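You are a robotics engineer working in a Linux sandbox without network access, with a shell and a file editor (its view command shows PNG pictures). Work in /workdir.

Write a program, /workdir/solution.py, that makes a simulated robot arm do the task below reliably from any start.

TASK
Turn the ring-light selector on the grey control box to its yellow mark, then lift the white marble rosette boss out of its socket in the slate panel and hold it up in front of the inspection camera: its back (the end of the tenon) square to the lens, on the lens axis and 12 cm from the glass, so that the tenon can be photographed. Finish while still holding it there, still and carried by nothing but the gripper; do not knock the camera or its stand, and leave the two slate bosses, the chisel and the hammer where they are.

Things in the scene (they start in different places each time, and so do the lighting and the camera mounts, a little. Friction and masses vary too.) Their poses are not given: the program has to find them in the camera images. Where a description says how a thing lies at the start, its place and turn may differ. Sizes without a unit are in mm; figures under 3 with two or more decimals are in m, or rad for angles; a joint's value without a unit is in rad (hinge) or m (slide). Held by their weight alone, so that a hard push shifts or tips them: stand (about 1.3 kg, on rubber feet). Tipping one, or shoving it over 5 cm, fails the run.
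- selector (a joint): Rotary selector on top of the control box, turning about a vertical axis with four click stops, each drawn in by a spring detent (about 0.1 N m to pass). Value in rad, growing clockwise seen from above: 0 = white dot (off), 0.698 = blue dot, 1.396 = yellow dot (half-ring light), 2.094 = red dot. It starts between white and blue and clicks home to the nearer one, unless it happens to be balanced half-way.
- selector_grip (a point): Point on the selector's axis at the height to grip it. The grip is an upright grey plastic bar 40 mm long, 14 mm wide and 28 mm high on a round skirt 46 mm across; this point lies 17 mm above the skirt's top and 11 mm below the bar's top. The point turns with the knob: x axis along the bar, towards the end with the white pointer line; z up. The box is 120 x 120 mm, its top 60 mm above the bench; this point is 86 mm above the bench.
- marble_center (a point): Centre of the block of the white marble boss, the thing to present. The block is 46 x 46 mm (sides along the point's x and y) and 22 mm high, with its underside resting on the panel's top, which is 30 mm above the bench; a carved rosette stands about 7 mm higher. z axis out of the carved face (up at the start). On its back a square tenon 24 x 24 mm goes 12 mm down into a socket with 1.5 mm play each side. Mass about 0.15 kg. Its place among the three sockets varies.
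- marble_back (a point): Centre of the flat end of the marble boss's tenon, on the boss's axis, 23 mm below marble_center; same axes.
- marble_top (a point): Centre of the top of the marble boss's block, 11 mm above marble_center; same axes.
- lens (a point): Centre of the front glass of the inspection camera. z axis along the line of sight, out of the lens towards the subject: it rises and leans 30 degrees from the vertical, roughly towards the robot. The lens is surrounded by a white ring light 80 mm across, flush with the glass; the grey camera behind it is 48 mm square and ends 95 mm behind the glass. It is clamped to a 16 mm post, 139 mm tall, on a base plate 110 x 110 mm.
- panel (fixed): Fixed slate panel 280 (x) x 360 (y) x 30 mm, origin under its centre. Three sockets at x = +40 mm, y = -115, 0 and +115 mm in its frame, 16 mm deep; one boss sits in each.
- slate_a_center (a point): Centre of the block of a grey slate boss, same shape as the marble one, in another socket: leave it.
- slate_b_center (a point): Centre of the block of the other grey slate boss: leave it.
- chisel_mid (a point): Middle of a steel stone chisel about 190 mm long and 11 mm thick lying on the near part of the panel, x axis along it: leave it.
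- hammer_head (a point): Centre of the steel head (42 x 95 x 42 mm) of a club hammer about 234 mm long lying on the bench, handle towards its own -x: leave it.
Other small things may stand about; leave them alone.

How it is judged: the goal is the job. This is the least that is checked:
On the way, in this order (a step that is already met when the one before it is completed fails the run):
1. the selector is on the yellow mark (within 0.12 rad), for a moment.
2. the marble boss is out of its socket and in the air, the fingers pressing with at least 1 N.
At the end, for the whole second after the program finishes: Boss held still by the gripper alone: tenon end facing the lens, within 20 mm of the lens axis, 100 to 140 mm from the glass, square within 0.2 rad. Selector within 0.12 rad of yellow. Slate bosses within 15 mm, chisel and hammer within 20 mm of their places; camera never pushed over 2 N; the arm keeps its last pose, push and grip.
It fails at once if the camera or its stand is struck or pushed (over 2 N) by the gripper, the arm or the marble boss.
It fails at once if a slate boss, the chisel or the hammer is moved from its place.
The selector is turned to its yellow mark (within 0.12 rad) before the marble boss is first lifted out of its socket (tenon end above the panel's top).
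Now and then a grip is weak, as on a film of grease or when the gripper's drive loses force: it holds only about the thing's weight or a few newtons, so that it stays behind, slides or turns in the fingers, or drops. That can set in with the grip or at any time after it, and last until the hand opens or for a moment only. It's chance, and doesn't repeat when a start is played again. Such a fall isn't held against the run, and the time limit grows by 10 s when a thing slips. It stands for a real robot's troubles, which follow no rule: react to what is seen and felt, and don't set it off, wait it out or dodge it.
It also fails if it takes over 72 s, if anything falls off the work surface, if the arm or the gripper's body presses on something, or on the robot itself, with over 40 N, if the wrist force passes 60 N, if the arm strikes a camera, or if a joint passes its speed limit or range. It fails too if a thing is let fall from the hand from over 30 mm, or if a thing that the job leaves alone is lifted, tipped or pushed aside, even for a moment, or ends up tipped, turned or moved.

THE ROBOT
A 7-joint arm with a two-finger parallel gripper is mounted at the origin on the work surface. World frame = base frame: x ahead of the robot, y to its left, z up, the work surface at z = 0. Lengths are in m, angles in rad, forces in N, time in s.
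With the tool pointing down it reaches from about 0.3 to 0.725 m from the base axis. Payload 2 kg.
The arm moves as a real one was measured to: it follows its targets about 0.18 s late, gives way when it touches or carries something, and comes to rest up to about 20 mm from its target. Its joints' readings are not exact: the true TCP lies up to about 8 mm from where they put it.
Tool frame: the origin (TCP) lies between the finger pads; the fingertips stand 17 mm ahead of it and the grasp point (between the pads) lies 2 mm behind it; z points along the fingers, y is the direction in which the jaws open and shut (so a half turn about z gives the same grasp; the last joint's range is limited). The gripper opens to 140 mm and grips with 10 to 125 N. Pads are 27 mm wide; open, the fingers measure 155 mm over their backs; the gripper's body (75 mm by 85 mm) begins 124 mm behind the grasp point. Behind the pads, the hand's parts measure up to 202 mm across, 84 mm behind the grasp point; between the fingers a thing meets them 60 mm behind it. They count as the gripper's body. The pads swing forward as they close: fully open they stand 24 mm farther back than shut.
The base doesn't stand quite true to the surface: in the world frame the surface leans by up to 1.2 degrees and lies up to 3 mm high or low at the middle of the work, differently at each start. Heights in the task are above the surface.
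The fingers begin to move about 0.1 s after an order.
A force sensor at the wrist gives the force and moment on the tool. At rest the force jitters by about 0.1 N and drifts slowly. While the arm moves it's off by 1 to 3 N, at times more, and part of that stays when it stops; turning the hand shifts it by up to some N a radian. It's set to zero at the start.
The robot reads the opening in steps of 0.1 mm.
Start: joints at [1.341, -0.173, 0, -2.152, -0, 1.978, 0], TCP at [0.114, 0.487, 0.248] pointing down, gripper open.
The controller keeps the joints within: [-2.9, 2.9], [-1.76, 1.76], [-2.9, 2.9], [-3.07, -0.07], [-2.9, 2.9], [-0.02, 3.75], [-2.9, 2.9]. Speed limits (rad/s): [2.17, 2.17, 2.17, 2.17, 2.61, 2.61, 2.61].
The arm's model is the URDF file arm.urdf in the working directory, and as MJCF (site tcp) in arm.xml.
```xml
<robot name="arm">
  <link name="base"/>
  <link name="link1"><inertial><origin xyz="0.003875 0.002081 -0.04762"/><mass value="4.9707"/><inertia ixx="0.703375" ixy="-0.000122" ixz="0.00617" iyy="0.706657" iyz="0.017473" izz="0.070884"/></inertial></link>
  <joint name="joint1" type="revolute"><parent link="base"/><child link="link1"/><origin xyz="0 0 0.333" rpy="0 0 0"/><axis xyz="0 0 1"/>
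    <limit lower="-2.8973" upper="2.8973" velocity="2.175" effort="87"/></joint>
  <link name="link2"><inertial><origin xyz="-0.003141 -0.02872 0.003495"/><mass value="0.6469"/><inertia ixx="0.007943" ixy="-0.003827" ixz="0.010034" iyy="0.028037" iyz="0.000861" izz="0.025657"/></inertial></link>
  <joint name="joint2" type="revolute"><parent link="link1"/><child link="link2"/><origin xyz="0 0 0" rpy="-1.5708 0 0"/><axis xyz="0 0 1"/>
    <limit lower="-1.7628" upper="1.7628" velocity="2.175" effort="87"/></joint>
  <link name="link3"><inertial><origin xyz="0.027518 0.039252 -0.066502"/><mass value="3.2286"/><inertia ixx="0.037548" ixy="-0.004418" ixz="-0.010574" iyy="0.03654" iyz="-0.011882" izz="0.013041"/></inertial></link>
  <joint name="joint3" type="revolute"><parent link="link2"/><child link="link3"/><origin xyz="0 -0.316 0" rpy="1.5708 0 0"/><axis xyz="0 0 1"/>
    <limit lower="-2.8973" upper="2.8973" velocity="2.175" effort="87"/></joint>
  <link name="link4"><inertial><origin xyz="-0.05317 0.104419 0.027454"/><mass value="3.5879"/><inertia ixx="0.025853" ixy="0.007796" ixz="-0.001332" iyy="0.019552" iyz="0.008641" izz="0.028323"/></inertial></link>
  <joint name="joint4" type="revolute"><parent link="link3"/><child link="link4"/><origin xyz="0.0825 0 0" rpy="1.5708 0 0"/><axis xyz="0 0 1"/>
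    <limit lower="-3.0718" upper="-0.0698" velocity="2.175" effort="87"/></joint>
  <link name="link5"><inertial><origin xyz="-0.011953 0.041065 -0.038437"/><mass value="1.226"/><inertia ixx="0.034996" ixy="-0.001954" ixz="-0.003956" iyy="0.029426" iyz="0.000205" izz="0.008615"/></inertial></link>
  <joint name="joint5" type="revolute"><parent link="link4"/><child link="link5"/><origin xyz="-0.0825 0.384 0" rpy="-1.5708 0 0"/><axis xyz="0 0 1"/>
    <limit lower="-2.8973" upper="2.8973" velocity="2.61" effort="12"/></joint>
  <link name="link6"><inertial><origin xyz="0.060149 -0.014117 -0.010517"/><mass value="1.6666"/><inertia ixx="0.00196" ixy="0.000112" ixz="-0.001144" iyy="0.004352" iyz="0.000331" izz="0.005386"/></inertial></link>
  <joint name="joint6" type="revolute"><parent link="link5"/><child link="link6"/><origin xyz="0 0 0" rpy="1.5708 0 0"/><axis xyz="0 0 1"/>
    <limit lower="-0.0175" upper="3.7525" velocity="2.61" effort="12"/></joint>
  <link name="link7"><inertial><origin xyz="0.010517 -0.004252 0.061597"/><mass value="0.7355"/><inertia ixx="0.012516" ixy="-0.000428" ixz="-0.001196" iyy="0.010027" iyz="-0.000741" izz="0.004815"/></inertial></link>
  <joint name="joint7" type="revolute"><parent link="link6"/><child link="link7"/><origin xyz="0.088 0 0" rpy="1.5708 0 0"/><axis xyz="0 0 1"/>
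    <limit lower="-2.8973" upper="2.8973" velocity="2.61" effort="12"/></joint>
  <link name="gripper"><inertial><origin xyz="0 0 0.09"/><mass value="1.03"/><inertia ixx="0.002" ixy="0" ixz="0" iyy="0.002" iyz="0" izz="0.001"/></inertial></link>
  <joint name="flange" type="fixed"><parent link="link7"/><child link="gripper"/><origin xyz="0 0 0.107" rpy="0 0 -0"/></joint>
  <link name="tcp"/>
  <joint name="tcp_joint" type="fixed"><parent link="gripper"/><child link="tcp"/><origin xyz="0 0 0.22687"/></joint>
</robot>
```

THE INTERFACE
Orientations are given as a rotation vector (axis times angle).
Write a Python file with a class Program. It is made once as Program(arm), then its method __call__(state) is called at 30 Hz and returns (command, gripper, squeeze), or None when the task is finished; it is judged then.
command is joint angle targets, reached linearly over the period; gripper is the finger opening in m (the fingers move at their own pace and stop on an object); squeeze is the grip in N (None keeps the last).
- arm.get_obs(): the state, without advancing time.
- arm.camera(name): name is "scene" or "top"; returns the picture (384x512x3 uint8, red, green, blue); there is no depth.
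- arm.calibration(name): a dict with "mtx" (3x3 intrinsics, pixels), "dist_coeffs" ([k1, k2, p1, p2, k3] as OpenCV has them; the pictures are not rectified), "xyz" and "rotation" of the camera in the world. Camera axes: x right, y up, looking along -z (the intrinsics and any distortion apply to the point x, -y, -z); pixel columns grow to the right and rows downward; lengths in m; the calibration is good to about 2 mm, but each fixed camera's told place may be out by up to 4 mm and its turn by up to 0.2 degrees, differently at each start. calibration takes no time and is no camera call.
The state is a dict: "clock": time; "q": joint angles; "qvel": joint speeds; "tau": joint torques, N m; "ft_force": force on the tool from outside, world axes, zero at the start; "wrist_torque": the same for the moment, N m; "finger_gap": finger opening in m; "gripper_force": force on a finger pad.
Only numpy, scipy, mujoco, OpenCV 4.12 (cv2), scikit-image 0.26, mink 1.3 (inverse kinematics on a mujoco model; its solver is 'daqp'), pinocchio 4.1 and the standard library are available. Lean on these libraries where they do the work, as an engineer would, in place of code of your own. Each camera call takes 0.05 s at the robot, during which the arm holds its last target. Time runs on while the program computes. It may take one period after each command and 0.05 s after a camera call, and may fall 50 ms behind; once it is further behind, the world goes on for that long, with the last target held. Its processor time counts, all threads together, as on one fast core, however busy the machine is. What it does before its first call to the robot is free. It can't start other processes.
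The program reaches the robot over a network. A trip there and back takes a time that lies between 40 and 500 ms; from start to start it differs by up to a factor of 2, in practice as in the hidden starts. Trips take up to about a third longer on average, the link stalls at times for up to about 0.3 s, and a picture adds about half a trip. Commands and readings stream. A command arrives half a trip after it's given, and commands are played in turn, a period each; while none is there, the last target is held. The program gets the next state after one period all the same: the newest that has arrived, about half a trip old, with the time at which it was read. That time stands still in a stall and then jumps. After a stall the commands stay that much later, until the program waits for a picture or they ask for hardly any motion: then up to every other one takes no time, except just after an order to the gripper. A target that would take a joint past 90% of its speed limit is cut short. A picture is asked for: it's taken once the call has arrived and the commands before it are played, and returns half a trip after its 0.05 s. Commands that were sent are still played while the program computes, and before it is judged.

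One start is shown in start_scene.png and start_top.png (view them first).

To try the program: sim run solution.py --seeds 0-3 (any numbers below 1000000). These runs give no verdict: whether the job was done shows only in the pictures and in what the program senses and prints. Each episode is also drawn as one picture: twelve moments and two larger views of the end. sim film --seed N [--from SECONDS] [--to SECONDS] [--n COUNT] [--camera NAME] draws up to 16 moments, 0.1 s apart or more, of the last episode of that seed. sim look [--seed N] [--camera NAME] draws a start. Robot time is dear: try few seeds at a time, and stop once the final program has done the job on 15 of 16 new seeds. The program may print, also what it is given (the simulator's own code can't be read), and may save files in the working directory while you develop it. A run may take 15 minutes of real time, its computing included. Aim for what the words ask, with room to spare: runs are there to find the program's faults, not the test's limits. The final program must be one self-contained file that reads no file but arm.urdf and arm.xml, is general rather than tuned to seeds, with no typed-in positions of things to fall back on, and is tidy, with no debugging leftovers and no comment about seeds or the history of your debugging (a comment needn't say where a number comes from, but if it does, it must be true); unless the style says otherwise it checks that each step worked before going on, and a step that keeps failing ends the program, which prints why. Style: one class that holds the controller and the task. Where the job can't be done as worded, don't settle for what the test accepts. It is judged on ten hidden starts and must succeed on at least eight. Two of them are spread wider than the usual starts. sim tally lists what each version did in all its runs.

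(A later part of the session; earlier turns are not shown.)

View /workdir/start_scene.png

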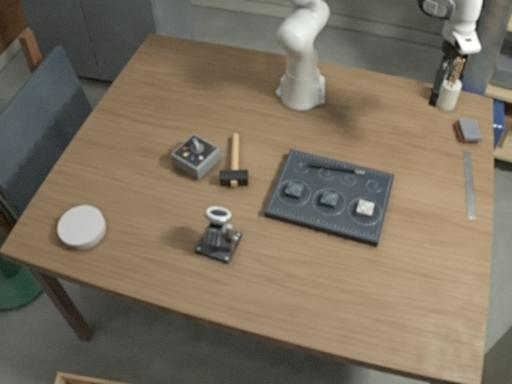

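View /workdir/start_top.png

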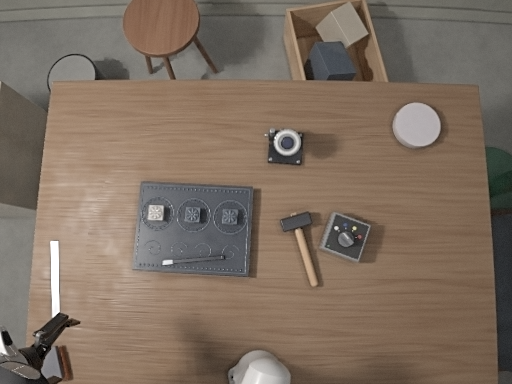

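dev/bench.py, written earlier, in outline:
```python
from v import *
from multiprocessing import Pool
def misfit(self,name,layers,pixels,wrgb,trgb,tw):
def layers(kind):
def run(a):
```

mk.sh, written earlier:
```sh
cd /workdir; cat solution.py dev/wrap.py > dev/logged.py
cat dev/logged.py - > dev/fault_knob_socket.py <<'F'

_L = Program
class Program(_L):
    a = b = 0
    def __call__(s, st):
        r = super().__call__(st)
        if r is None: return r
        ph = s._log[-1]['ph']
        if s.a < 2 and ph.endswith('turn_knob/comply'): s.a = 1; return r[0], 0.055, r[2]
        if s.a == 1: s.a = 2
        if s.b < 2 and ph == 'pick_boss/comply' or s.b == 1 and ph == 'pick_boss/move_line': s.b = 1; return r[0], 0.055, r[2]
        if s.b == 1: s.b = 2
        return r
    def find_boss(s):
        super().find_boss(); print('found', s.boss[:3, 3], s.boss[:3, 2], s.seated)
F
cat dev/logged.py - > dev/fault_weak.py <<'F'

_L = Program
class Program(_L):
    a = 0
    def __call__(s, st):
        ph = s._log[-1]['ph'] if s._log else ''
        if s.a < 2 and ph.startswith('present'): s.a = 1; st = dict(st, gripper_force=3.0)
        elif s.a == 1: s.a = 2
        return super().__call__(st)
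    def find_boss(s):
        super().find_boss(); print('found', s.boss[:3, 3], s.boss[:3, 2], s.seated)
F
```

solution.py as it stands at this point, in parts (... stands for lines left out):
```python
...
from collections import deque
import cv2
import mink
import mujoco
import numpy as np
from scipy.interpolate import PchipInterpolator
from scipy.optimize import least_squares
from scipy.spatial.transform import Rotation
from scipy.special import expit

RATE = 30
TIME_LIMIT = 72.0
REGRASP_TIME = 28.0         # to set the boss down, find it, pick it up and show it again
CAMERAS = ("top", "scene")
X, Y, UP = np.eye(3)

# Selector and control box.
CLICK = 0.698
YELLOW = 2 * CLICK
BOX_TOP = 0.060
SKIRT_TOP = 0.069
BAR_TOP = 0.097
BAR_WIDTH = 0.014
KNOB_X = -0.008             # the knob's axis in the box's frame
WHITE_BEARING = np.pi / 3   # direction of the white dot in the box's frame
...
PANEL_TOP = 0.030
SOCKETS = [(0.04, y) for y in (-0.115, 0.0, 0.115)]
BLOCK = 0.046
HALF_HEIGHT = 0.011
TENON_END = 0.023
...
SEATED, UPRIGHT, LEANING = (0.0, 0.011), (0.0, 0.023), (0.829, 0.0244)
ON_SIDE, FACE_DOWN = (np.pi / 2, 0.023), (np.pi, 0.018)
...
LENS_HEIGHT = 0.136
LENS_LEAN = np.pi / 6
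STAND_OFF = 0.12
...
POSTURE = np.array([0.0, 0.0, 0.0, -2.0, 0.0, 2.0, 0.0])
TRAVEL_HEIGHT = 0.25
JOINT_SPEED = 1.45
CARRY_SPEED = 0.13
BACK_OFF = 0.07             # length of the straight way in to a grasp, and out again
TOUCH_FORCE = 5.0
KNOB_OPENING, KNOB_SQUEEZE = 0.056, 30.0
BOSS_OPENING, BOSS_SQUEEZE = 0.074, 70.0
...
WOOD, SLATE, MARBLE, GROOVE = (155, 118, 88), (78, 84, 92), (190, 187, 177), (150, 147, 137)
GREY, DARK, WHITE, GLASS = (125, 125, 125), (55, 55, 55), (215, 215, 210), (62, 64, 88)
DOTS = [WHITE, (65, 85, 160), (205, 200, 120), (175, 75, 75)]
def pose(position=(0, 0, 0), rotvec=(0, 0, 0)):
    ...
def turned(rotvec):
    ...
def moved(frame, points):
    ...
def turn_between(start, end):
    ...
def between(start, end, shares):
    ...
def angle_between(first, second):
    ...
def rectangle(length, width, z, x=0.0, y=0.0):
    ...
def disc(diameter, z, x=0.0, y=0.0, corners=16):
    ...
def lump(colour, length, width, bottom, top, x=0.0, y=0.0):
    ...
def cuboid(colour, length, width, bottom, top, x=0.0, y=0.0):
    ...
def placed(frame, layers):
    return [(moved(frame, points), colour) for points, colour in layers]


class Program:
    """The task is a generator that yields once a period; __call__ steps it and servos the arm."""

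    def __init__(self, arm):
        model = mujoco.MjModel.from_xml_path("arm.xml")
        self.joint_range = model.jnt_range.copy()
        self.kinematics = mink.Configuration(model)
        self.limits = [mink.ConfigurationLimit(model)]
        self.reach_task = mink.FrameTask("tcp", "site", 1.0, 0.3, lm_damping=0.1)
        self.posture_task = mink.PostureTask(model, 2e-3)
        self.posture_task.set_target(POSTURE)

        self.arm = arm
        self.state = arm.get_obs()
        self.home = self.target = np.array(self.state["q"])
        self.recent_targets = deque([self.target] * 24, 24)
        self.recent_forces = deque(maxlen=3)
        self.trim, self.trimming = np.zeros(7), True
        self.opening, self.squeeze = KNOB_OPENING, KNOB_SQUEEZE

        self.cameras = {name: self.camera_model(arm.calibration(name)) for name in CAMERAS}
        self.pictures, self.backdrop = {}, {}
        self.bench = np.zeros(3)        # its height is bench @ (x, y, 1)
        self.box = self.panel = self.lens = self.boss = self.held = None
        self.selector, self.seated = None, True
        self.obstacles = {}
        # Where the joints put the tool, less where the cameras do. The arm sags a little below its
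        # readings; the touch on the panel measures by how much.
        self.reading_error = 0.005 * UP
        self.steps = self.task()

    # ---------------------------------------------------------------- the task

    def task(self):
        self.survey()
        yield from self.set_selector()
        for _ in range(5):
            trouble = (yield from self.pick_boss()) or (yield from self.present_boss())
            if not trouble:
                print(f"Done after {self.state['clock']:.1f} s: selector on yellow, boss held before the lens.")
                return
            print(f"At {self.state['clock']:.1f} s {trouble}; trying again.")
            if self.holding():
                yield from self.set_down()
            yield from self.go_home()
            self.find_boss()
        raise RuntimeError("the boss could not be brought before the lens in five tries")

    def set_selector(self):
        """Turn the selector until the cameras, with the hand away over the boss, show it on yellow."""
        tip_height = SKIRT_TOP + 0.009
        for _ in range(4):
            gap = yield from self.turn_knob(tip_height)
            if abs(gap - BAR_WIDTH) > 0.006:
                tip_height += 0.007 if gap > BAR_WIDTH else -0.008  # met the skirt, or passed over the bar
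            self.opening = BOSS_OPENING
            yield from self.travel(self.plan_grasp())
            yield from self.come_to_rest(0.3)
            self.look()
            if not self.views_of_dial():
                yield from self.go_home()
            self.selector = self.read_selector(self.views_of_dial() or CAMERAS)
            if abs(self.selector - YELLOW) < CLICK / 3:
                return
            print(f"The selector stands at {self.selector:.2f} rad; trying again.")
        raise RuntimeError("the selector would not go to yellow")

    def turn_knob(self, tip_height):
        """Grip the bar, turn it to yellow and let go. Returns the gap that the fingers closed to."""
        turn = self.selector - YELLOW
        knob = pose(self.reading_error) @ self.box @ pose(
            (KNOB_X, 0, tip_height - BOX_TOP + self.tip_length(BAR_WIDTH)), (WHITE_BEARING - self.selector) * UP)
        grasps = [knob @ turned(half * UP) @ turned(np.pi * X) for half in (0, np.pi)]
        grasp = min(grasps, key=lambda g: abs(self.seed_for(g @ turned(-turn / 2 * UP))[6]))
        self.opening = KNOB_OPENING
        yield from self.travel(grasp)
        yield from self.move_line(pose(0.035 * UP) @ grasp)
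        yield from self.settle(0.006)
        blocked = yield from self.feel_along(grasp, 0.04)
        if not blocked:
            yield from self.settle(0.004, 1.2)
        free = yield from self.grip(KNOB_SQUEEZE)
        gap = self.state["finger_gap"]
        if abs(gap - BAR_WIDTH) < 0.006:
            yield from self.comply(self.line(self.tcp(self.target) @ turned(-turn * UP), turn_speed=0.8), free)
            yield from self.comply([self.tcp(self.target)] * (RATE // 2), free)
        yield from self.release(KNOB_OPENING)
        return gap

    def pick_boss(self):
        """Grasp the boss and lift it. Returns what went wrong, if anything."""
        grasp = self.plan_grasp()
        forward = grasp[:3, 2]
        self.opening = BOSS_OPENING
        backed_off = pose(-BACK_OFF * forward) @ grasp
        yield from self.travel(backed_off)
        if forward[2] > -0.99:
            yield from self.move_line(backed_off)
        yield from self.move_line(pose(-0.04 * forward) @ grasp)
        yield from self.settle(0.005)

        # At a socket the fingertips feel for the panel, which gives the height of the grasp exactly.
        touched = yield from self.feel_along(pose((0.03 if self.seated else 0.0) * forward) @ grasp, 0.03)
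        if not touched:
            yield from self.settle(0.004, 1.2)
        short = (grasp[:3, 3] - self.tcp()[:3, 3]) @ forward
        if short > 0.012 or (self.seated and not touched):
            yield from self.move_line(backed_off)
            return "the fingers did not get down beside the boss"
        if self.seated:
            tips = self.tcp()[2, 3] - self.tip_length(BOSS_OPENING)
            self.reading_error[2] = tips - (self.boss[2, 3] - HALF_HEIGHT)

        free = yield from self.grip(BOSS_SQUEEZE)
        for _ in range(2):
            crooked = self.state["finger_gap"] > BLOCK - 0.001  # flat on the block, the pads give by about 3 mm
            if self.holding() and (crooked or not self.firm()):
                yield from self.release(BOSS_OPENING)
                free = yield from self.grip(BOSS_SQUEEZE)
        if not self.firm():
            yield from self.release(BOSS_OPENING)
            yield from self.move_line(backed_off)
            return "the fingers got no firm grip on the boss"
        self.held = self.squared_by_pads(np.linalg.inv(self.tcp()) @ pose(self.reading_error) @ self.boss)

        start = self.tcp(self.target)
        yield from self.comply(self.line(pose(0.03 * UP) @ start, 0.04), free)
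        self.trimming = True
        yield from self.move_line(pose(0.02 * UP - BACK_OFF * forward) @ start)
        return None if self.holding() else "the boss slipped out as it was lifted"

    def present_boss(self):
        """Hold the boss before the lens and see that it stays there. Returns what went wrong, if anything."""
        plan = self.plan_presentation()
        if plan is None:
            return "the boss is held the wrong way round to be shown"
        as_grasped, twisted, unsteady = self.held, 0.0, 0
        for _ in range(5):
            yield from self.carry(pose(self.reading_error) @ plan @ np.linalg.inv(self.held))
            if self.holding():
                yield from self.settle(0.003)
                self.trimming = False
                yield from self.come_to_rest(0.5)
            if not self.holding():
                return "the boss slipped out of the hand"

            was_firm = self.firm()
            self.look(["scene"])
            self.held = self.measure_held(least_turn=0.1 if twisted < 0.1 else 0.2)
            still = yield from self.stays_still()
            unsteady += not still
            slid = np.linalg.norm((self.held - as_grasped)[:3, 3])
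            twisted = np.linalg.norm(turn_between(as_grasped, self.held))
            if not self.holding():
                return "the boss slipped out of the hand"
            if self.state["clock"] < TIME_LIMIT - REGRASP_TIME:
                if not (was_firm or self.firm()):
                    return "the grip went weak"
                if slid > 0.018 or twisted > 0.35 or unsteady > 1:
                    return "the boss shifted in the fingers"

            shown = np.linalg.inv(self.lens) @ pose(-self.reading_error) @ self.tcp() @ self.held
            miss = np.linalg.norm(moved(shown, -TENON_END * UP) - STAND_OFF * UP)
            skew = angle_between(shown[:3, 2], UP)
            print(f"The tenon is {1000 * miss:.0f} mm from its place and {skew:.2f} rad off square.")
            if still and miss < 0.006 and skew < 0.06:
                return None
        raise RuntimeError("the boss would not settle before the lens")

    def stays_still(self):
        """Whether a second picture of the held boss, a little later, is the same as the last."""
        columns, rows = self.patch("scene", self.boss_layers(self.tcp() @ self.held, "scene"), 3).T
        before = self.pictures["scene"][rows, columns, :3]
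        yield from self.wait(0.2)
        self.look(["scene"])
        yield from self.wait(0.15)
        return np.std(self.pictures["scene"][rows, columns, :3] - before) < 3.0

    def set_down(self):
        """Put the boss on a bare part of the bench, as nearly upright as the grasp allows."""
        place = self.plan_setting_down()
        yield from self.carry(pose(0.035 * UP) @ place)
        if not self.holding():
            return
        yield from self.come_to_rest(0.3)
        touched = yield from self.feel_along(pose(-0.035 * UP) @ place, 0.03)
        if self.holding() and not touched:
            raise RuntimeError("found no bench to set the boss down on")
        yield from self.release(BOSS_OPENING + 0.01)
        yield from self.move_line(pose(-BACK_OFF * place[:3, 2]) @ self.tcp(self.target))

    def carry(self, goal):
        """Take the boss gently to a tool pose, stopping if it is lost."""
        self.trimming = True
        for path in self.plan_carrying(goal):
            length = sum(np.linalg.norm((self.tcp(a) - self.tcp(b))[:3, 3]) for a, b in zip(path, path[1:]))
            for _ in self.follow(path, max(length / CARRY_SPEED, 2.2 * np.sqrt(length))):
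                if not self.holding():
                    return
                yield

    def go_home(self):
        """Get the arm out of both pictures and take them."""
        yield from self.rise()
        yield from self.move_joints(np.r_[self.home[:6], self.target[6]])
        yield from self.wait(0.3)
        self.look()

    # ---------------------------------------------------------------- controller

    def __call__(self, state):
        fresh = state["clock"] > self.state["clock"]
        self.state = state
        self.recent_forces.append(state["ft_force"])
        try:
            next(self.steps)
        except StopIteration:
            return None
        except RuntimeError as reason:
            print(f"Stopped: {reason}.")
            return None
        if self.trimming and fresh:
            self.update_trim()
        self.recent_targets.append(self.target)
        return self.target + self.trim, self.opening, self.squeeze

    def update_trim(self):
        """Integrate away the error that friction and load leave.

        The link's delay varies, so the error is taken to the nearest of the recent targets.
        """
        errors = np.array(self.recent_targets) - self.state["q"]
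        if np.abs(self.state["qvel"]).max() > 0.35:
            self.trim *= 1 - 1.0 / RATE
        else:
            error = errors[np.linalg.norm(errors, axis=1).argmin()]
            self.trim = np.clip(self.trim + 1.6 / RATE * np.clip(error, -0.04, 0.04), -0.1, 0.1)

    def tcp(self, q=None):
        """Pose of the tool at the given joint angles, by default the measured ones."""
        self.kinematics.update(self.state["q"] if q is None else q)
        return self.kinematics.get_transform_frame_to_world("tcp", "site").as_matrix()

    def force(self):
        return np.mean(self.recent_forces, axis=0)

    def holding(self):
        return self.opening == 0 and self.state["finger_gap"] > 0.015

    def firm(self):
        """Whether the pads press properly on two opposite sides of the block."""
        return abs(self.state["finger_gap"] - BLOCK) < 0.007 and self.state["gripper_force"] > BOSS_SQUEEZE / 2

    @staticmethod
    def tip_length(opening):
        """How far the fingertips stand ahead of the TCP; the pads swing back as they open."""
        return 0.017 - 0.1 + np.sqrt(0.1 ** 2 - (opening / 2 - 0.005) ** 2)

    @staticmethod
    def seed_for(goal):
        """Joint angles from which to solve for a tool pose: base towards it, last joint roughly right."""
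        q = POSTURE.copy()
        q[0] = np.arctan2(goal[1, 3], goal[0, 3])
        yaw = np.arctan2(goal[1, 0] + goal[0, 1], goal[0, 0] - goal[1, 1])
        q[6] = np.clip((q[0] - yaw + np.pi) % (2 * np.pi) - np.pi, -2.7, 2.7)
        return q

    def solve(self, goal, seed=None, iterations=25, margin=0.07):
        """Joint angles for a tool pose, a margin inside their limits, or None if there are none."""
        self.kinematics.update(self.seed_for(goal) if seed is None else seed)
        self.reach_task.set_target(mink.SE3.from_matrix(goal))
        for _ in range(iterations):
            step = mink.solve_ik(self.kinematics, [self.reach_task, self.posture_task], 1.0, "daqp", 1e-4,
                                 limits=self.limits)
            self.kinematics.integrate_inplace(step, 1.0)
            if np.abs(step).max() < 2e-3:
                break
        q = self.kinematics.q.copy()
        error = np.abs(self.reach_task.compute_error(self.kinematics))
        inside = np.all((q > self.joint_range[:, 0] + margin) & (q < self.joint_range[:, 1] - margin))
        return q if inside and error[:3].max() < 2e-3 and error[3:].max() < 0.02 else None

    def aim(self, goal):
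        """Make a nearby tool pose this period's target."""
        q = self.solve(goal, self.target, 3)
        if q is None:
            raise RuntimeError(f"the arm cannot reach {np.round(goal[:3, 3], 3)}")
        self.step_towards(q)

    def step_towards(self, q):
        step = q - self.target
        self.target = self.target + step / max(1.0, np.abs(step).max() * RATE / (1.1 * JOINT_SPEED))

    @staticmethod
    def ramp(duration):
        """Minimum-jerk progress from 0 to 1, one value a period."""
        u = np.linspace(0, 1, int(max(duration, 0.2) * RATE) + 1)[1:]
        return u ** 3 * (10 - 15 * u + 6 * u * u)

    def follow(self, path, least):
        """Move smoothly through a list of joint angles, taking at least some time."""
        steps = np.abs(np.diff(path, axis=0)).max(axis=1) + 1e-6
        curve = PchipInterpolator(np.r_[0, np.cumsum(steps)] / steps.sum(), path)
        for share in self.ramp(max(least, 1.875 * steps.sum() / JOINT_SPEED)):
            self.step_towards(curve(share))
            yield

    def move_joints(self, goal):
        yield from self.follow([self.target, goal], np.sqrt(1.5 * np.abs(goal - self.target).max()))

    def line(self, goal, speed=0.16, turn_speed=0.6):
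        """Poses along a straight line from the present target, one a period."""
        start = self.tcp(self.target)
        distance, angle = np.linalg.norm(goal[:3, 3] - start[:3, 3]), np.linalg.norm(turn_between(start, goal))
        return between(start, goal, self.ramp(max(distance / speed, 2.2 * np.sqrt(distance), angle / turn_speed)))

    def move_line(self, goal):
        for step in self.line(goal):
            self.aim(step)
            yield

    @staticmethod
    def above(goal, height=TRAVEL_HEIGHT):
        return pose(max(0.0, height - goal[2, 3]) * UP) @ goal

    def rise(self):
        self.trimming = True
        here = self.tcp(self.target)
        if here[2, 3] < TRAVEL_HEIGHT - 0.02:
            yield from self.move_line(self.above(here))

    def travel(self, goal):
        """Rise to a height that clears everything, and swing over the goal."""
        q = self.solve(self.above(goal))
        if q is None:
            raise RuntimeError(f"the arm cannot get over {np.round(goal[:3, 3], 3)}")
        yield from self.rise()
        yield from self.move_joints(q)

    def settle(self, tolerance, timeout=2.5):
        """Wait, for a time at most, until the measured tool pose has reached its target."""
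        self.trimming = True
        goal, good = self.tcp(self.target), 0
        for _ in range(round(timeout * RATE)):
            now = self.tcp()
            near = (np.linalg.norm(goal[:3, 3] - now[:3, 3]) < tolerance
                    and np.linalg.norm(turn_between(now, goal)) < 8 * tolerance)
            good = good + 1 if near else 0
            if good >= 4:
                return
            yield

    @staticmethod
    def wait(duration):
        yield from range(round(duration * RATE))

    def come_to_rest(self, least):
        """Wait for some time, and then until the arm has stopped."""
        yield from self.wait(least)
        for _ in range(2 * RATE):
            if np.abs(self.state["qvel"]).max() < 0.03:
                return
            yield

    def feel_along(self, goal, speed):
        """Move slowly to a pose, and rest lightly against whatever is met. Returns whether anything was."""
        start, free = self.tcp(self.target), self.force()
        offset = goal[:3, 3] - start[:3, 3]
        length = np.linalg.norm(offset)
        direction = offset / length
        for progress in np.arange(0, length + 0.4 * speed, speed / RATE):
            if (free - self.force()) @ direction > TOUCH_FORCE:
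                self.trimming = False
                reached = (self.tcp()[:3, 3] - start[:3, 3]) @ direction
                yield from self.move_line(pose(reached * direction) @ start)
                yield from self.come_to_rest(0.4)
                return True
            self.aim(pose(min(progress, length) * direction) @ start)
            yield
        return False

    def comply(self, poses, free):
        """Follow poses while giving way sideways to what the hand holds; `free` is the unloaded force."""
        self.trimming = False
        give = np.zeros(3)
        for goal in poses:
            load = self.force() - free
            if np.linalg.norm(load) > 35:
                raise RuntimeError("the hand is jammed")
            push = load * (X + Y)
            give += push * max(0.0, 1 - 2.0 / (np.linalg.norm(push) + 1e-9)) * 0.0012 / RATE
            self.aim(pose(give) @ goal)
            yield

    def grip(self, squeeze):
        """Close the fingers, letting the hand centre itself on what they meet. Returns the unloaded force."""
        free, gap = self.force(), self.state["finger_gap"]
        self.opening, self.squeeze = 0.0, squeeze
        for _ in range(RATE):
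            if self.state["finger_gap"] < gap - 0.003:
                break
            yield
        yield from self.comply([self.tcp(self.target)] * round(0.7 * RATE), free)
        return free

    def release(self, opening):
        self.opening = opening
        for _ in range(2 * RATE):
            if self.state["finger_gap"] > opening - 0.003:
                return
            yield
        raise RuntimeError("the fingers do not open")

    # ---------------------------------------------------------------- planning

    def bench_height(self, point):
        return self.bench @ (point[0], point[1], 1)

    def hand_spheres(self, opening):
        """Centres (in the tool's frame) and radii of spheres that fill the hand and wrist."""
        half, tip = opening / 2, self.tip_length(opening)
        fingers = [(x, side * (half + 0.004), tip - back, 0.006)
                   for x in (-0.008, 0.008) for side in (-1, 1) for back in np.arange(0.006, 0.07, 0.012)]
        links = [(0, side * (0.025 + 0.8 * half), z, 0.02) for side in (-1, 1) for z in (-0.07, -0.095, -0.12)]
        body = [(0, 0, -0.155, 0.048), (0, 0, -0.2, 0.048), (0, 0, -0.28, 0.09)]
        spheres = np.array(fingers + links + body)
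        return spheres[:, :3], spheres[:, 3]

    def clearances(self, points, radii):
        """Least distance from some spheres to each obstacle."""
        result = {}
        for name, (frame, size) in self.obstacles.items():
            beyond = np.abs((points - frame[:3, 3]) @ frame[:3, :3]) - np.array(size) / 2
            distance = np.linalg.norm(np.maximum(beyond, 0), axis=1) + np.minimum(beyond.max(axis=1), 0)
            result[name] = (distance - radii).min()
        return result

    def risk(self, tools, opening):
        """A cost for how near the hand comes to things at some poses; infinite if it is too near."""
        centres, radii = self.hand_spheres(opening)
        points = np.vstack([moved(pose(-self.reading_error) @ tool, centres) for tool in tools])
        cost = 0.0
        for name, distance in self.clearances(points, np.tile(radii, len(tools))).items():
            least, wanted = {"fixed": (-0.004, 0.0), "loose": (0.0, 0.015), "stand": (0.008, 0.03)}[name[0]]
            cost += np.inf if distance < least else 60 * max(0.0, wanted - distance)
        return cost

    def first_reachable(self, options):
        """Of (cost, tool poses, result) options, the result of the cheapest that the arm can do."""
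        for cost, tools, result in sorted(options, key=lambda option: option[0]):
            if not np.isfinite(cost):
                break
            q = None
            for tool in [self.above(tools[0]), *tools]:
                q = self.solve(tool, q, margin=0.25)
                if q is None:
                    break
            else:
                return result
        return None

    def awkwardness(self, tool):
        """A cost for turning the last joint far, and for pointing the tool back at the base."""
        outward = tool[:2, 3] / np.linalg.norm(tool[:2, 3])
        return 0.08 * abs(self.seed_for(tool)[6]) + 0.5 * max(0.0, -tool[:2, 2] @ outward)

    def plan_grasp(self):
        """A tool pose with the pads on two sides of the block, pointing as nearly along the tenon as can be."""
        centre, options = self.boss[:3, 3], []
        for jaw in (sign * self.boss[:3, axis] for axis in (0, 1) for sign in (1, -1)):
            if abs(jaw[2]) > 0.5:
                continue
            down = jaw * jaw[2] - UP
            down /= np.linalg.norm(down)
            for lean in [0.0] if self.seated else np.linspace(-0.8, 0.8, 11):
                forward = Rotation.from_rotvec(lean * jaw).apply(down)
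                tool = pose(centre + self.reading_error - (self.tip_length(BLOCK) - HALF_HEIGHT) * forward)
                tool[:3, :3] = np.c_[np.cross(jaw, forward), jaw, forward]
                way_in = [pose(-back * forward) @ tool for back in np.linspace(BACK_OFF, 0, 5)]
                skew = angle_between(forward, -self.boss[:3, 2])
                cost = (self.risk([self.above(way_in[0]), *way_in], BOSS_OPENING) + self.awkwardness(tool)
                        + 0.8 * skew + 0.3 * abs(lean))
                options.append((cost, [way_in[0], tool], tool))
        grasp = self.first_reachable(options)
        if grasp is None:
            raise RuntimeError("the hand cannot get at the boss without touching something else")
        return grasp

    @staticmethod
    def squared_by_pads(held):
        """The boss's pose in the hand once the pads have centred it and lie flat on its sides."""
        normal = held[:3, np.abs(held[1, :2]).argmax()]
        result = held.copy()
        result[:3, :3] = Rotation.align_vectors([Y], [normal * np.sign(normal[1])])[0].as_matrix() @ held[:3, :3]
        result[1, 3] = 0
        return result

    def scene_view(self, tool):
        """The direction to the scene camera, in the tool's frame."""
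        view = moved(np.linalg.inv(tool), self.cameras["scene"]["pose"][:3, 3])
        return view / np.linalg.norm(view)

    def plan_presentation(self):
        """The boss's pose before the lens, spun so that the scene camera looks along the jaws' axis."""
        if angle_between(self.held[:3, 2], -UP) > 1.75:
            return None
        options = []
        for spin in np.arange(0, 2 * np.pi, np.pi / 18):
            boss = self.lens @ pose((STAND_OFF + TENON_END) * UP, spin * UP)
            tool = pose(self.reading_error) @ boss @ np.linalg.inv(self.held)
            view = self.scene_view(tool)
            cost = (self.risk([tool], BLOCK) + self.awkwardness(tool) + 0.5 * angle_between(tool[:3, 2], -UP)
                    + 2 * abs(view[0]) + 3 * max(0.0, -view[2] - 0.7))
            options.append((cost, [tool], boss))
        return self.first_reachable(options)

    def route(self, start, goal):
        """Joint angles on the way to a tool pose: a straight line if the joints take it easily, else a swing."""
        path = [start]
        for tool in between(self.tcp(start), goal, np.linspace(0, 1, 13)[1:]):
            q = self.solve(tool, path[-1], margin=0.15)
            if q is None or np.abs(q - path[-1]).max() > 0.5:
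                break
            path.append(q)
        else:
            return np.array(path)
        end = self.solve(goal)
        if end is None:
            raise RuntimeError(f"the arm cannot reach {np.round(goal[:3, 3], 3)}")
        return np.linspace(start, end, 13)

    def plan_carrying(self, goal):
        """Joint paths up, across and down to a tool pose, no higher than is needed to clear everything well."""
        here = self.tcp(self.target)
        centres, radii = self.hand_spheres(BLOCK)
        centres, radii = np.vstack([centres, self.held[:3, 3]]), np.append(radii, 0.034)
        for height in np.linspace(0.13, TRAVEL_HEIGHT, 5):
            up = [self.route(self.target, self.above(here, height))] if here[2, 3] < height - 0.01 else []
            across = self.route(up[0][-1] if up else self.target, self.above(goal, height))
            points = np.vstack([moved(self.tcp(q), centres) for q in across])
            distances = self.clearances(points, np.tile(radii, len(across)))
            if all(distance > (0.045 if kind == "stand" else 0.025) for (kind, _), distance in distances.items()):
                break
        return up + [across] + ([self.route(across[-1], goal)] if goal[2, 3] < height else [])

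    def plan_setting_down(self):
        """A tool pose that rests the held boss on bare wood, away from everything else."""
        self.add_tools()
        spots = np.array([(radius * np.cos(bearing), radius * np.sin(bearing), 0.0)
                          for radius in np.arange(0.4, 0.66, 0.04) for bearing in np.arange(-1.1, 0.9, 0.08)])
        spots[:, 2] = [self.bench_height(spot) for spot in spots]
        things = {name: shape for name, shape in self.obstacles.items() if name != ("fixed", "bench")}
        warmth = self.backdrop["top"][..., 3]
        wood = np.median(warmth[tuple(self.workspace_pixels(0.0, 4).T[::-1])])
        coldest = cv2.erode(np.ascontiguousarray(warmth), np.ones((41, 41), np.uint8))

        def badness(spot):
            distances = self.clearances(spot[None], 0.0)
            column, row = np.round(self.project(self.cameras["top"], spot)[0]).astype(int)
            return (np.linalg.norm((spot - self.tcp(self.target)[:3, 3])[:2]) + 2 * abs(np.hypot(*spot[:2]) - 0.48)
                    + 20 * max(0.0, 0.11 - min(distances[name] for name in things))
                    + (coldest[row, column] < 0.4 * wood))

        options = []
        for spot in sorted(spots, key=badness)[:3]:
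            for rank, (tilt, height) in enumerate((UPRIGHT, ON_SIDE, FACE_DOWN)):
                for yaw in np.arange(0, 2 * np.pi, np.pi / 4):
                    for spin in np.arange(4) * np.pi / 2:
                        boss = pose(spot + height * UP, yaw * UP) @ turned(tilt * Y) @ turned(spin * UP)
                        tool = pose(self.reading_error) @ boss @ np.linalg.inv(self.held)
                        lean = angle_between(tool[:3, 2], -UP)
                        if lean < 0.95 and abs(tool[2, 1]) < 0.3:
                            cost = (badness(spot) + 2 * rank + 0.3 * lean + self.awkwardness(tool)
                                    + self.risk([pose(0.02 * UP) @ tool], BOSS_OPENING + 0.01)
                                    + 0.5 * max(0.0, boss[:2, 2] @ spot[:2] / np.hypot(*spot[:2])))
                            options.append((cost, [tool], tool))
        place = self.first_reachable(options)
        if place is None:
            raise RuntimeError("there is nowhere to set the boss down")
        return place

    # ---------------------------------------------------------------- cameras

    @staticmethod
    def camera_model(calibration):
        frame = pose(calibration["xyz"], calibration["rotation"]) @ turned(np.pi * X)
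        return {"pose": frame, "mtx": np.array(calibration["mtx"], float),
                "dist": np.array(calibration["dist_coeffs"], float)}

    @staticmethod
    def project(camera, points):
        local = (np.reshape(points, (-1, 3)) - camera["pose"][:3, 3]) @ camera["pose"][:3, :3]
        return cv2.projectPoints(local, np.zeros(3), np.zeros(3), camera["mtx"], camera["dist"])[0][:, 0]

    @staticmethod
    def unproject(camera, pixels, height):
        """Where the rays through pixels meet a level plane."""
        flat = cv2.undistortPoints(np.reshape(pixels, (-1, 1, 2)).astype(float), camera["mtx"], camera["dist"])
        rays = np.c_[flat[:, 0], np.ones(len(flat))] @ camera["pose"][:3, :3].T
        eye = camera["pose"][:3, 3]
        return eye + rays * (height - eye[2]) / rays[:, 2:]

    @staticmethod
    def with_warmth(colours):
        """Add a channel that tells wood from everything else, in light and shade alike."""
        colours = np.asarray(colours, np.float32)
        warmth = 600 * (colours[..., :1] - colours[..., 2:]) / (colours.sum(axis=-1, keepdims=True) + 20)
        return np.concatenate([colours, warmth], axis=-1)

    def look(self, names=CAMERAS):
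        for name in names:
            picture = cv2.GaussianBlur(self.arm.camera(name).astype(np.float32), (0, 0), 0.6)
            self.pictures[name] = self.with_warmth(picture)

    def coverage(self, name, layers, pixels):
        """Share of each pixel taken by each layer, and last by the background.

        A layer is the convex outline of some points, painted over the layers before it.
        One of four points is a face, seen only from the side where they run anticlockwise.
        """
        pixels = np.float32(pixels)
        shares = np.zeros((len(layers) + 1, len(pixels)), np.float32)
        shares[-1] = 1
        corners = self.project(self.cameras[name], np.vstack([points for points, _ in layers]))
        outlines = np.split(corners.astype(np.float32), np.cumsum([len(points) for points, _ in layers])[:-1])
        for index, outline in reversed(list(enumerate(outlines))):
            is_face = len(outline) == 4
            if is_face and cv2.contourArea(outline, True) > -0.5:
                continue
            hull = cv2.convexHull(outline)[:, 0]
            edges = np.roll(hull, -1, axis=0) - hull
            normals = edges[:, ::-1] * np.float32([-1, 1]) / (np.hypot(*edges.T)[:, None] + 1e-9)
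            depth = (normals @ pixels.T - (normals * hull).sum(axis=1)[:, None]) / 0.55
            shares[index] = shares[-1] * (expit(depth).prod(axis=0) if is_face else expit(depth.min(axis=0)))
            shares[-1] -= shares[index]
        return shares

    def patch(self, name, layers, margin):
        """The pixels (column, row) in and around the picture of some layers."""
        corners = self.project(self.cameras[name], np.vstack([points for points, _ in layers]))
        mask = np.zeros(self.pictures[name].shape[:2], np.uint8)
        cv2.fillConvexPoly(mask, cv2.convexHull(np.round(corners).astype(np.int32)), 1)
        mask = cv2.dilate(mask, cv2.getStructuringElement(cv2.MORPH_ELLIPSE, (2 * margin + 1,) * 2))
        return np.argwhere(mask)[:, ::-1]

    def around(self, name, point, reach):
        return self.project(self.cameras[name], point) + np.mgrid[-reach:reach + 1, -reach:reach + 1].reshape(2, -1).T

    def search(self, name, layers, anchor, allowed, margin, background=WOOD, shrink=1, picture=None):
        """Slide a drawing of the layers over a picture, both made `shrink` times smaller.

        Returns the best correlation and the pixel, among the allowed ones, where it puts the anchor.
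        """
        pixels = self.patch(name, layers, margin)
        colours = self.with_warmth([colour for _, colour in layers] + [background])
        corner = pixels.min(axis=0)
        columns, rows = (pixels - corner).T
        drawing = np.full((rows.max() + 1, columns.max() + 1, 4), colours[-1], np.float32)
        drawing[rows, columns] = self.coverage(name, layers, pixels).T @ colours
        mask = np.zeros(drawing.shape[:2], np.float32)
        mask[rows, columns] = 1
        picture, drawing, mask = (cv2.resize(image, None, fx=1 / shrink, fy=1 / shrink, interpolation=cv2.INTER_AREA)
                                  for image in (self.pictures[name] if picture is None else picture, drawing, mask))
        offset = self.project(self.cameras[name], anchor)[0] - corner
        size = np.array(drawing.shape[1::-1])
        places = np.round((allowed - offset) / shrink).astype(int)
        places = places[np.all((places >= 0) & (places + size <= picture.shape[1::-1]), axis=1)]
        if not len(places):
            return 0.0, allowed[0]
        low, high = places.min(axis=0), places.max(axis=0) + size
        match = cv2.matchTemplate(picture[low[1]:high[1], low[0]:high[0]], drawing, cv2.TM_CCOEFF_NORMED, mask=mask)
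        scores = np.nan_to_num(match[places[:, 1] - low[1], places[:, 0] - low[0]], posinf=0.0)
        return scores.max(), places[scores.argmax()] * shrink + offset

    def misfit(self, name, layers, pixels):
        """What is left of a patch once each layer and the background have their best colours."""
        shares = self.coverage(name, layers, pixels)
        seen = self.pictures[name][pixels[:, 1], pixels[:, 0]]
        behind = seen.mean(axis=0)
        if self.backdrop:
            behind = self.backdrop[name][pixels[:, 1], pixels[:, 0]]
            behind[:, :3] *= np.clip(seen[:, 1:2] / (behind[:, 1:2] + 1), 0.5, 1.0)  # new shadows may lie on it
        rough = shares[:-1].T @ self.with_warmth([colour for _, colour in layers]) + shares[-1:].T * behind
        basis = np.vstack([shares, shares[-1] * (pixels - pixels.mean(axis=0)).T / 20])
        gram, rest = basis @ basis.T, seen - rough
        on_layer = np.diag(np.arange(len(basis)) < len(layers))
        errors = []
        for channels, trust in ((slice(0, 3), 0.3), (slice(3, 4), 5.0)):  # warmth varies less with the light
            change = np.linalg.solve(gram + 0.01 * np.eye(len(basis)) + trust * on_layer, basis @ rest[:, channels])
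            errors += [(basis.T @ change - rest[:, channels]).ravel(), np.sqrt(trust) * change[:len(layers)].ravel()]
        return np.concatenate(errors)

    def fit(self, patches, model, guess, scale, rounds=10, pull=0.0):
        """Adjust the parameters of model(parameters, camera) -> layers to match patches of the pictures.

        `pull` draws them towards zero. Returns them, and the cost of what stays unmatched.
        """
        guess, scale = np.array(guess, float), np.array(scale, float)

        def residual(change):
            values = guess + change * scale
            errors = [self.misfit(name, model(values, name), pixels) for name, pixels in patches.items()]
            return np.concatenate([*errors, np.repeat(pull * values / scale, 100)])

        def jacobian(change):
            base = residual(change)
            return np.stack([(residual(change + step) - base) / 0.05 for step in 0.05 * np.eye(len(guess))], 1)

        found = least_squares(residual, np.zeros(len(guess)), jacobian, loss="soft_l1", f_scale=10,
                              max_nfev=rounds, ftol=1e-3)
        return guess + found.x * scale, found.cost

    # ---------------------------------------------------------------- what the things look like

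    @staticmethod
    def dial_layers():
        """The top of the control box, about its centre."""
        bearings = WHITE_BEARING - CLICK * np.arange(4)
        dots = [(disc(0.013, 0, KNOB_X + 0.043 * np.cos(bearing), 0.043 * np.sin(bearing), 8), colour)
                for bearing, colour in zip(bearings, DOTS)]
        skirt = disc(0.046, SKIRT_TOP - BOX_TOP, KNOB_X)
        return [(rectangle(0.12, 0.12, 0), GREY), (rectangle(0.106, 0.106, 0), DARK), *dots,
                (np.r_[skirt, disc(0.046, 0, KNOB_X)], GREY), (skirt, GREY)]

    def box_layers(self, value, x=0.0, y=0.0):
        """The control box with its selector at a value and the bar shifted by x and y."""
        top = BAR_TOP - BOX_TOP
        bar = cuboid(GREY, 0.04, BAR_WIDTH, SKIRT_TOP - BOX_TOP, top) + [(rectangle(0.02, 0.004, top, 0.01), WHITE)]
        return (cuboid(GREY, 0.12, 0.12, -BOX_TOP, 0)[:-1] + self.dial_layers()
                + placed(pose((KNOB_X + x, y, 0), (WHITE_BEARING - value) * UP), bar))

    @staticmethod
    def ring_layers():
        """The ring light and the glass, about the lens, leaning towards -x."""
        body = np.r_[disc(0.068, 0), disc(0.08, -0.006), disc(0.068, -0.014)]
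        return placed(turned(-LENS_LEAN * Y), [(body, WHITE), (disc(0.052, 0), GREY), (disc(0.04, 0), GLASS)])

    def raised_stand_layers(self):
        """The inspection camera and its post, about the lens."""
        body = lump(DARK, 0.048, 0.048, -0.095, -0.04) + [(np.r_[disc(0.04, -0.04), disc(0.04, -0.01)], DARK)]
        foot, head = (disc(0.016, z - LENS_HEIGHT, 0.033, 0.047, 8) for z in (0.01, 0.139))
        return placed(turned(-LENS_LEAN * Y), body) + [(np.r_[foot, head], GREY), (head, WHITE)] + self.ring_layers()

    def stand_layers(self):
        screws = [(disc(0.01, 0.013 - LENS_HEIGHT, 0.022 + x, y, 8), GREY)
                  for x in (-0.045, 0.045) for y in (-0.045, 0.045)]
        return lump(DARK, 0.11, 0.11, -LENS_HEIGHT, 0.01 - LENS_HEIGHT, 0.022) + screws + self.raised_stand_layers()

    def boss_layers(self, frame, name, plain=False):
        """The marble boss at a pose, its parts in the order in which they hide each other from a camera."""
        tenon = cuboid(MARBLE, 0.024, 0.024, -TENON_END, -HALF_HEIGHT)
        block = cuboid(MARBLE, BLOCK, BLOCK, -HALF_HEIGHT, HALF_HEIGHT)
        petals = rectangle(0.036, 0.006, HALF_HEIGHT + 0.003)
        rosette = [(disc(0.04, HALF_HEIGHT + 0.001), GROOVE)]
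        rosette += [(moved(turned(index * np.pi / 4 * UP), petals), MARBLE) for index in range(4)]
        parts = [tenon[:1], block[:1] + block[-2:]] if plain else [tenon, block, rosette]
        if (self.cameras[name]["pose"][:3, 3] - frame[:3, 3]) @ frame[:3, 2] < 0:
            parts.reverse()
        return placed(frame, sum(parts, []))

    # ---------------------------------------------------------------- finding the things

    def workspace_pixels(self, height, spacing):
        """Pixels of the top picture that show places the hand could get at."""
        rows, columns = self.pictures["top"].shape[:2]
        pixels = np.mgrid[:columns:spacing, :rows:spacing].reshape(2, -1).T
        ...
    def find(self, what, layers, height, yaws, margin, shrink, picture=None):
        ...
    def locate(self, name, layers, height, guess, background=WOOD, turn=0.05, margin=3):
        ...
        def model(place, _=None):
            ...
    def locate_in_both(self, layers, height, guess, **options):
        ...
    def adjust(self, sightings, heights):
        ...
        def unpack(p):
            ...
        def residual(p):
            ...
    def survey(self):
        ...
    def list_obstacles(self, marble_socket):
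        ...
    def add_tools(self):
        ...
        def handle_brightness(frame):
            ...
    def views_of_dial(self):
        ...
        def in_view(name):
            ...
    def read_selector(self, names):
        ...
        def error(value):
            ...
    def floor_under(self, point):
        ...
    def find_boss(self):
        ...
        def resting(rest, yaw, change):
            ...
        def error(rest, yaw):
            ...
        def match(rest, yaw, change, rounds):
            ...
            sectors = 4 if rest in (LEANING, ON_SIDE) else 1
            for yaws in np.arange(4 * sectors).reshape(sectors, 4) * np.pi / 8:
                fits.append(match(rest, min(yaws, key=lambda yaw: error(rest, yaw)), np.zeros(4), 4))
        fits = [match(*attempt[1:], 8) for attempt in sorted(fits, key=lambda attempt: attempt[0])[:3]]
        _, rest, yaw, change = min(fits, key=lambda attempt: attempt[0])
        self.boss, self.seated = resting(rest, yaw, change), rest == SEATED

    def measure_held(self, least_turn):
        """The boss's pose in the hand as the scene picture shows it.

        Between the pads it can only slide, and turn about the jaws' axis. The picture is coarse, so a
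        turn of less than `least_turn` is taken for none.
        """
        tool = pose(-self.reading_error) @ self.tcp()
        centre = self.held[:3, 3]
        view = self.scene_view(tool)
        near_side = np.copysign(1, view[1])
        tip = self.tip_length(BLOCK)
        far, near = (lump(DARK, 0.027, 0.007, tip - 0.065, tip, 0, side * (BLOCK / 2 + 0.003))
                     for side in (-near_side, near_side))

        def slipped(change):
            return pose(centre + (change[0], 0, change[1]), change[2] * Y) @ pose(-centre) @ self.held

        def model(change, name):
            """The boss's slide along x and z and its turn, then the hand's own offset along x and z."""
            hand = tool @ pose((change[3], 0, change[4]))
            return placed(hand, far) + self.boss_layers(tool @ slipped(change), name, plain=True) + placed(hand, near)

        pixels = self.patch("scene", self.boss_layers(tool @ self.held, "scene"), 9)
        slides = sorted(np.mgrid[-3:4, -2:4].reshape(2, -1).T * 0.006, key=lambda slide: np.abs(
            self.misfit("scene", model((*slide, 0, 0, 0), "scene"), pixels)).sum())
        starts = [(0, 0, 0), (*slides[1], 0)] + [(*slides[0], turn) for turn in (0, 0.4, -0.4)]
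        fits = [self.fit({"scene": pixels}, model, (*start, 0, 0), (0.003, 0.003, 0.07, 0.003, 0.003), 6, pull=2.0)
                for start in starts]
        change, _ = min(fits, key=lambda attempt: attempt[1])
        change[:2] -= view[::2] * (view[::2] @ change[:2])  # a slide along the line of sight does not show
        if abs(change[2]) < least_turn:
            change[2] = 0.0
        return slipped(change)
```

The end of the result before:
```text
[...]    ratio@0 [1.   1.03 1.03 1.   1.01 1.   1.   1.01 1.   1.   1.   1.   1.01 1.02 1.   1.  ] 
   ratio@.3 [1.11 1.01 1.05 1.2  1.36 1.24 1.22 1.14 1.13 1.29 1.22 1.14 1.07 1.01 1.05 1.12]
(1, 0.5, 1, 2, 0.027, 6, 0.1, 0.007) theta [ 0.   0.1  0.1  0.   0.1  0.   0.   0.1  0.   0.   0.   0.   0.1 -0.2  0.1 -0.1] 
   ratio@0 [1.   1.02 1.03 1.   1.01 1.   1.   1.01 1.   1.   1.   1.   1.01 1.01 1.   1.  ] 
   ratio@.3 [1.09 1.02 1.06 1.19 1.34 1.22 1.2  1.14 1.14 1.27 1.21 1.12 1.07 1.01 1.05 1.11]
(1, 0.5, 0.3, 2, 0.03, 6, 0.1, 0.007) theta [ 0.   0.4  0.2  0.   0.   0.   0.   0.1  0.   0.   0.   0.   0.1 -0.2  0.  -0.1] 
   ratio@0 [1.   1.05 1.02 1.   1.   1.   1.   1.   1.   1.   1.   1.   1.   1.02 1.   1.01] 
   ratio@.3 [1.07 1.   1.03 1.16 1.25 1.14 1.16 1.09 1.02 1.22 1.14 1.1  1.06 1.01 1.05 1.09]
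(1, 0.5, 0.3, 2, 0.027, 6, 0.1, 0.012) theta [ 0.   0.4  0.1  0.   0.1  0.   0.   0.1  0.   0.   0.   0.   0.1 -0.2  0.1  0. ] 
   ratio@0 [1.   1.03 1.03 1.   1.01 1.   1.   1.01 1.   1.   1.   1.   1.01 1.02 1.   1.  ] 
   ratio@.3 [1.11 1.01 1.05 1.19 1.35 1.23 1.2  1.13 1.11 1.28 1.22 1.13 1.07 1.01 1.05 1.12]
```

```bash
cd /workdir; python - <<'E'
s=open('solution.py').read()
def rep(a,b):
    global s
    assert s.count(a)==1,a
    s=s.replace(a,b)
rep("def misfit(self, name, layers, pixels):\n        \"\"\"What is left of a patch once each layer and the background have their best colours.\"\"\"",
'''def misfit(self, name, layers, pixels, brightness=1.0):
        """What is left of a patch once each layer and the background have their best colours.

        `brightness` is the weight of red, green and blue against that of warmth.
        """''')
rep("        for channels, trust in ((slice(0, 3), 0.3), (slice(3, 4), 5.0)):  # warmth varies less with the light\n","        # Warmth varies less with the light, so its rough value is trusted more.\n        for channels, trust, weight in ((slice(0, 3), 0.3, brightness), (slice(3, 4), 5.0, 1.0)):\n")
rep("errors += [(basis.T @ change - rest[:, channels]).ravel(), np.sqrt(trust) * change[:len(layers)].ravel()]","errors += [weight * (basis.T @ change - rest[:, channels]).ravel(),\n                       weight * np.sqrt(trust) * change[:len(layers)].ravel()]")
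rep("rounds=10, pull=0.0):","rounds=10, pull=0.0, brightness=1.0):")
rep("model(values, name), pixels) for","model(values, name), pixels, brightness) for")
rep("def boss_layers(self, frame, name, plain=False):","def boss_layers(self, frame, name):")
rep("parts = [tenon[:1], block[:1] + block[-2:]] if plain else [tenon, block, rosette]","parts = [tenon, block, rosette]")
rep('''    # ---------------------------------------------------------------- finding the things''','''    @staticmethod
    def held_boss_layers():
        """The boss between jaws along its y, in two halves, as the hand often shades one of them."""
        middles = (-BLOCK / 4, BLOCK / 4)
        return (lump(GROOVE, 0.024, 0.024, -TENON_END, -HALF_HEIGHT)
                + lump(GROOVE, BLOCK, BLOCK, -HALF_HEIGHT, HALF_HEIGHT)
                + lump(GROOVE, BLOCK / 2, BLOCK, -HALF_HEIGHT, HALF_HEIGHT, middles[1])
                + [(rectangle(BLOCK / 2, BLOCK, HALF_HEIGHT, x), GROOVE) for x in middles])

    # ---------------------------------------------------------------- finding the things''')
s=s.replace("GROOVE","SHADED")
a=s.index('    def measure_held(')
s=s[:a]+'''    def measure_held(self, doubt):
        """The boss's pose in the hand as the scene picture shows it.

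        Between the pads it can only slide, and turn about the jaws' axis. A turn is hard to see, so it
        is believed only if it leaves less unmatched than no turn does, by the share `doubt`.
        """
        tool = pose(-self.reading_error) @ self.tcp()
        centre, view = self.held[:3, 3], self.scene_view(tool)
        tip = self.tip_length(BLOCK)
        far, near = (lump(DARK, 0.027, 0.007, tip - 0.1, tip, 0, np.copysign(BLOCK / 2 + 0.003, side * view[1]))
                     for side in (-1, 1))
        boss = placed(turned(np.pi / 2 * (abs(self.held[1, 1]) < 0.5) * UP), self.held_boss_layers())
        pixels = self.patch("scene", placed(tool @ self.held, boss), 9)

        def slipped(slide, turn):
            return pose(centre + (slide[0], 0, slide[1]), turn * Y) @ pose(-centre) @ self.held

        def layers(shifts, turn):
            """The shifts are along the tool's x and z: the boss's, then the fingers' own."""
            hand = tool @ pose((shifts[2], 0, shifts[3]))
            return placed(hand, far) + placed(tool @ slipped(shifts[:2], turn), boss) + placed(hand, near)

        def match(turn, starts):
            fits = [self.fit({"scene": pixels}, lambda shifts, _: layers(shifts, turn), (*start, 0, 0),
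                             [0.003] * 4, 6, pull=1.3, brightness=0.4) for start in starts]
            shifts, cost = min(fits, key=lambda attempt: attempt[1])
            return cost, shifts[:2], turn

        rough = min(np.mgrid[-3:4, -2:4].reshape(2, -1).T * 0.006, key=lambda slide: np.abs(
            self.misfit("scene", layers((*slide, 0, 0), 0), pixels, 0.4)).sum())
        square = match(0.0, [(0, 0), rough])
        askew = min((match(turn, [square[1]]) for turn in (-0.6, -0.45, -0.3, -0.15, 0.15, 0.3, 0.45, 0.6)),
                    key=lambda attempt: attempt[0])
        _, slide, turn = askew if askew[0] * (1 + doubt) < square[0] else square
        return slipped(slide - view[::2] * (view[::2] @ slide), turn)  # a slide along the line of sight does not show
'''
rep("as_grasped, twisted, unsteady = self.held, 0.0, 0","as_grasped, unsteady = self.held, 0")
rep('''            was_firm = self.firm()
''','''            # A boss that has turned is grasped afresh; without time for that, the hand makes up for the turn.
            was_firm, can_regrasp = self.firm(), self.state["clock"] < TIME_LIMIT - REGRASP_TIME
''')
rep("self.measure_held(least_turn=0.1 if twisted < 0.1 else 0.2)","self.measure_held(doubt=0.04 if can_regrasp else 0.1)")
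rep('''            if self.state["clock"] < TIME_LIMIT - REGRASP_TIME:
''','''            if can_regrasp:
''')
rep("twisted > 0.35","twisted > 0.1")
rep("REGRASP_TIME = 28.0 ","REGRASP_TIME = 34.0 ")
open('solution.py','w').write(s)
E
awk 'length>120' solution.py
cat >> dev/mk.sh <<'E'
sed -i 's/^        _, slide, turn = askew if/        print("seen", square, askew, square[0] \/ askew[0]); _, slide, turn = askew if/' dev/logged.py
cat dev/logged.py - > dev/fault_turn.py <<'F'

_L = Program
class Program(_L):
    """Grasps the boss 0.3 rad askew but believes it square, as after a turn in the fingers."""
    n = 0
    def plan_grasp(s):
        g = super().plan_grasp()
        if s.n: return g
        s.th = 0.3 * (1 if int(s._h, 16) % 2 else -1)
        return pose(0.004 * UP) @ g @ pose(0.004 * UP) @ turned(s.th * Y) @ pose(-0.004 * UP)
    def plan_presentation(s):
        if not s.n:
            s.n = 1; c = s.held[:3, 3]; s.held = pose(c, s.th * Y) @ pose(-c) @ s.held; print('true turn', -s.th, s.held[:3, 2])
        return super().plan_presentation()
    def set_down(s):
        raise RuntimeError('test over'); yield
F
E
sh dev/mk.sh; cd dev; export OMP_NUM_THREADS=1 OPENBLAS_NUM_THREADS=1; python - <<'E'
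from bench import *
for c in CASES:
    h,k=c.split(':');p=full(h,int(k));t=time.time();H=p.measure_held(.04);print(c,(H-p.held)[:3,3],turn_between(p.held,H),round(time.time()-t,2))
E
cd ..; sim run dev/fault_turn.py --seeds 23-25 | grep -v drawn
```

```text
a7cfdc:2 [0.0008 0.     0.0003] [0. 0. 0.] 0.23
4d66d6:2 [-0.001   0.     -0.0013] [0. 0. 0.] 0.24
f03554:2 [ 0.0013  0.     -0.0012] [0. 0. 0.] 0.19
d43612:-1 [ 0.0064  0.     -0.0038] [0. 0. 0.] 0.24
7cb8da:-1 [ 0.0003  0.     -0.001 ] [0. 0. 0.] 0.22
126b70:-1 [0.0005 0.     0.0006] [0. 0. 0.] 0.22
ebc428:-1 [ 0.0049  0.     -0.0003] [0. 0. 0.] 0.26
94bed7:-1 [ 0.0013  0.     -0.0002] [0. 0. 0.] 0.25
713377:2 [-0.0061  0.      0.0005] [0. 0. 0.] 0.23
713377:-1 [ 0.0002  0.     -0.0003] [0. 0. 0.] 0.19
f2d0c7:2 [ 0.0034  0.     -0.0019] [0. 0. 0.] 0.26
f2d0c7:5 [ 0.0066  0.     -0.0022] [0. 0. 0.] 0.25
771f7c:-4 [ 0.0066  0.     -0.0036] [0. 0. 0.] 0.24
f5e2b9:4 [-0.0192  0.     -0.0002] [0. 0. 0.] 0.25
e8bd95:4 [0.0089 0.     0.0016] [0. 0. 0.] 0.25
cafcd0:4 [-0.0075  0.      0.0054] [0. 0. 0.] 0.26
seed 23: ran (32.17 s, 2.52 s of it while the program computed)
  peaks (forces smoothed over 0.04 s; joint_speed as a share of its limit): {'wrist_N': 8.46, 'joint_speed': 0.68}
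  printed:
    id 509445
    true turn -0.3 [ 0.0068 -0.     -1.    ]
    seen (np.float64(43137.104721867516), array([ 0.0009, -0.0005]), 0.0) (np.float64(39671.397549607165), array([ 0.0008, -0.0006]), -0.3) 1.0873603499328868
    At 30.8 s the boss shifted in the fingers; trying again.
    Stopped: test over.
seed 24: ran (30.84 s, 2.62 s of it while the program computed)
  peaks (forces smoothed over 0.04 s; joint_speed as a share of its limit): {'wrist_N': 22.97, 'joint_speed': 0.66}
  printed:
    id dfdcc1
    true turn -0.3 [ 0.0094  0.     -1.    ]
    seen (np.float64(55651.62602787021), array([ 0.0001, -0.0006]), 0.0) (np.float64(47525.75269306389), array([-0.0004,  0.0004]), -0.3) 1.1709783196341095
    At 29.4 s the boss shifted in the fingers; trying again.
    Stopped: test over.
seed 25: ran (29.27 s, 2.47 s of it while the program computed)
  peaks (forces smoothed over 0.04 s; joint_speed as a share of its limit): {'wrist_N': 15.91, 'joint_speed': 0.68}
  printed:
    id 066f55
    true turn -0.3 [ 0.0165  0.     -0.9999]
    seen (np.float64(51604.77746599256), array([0.0043, 0.    ]), 0.0) (np.float64(37800.08311423707), array([ 0.0042, -0.0012]), -0.3) 1.365202751275329
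    At 27.9 s the boss shifted in the fingers; trying again.
    Stopped: test over.
3 run
```

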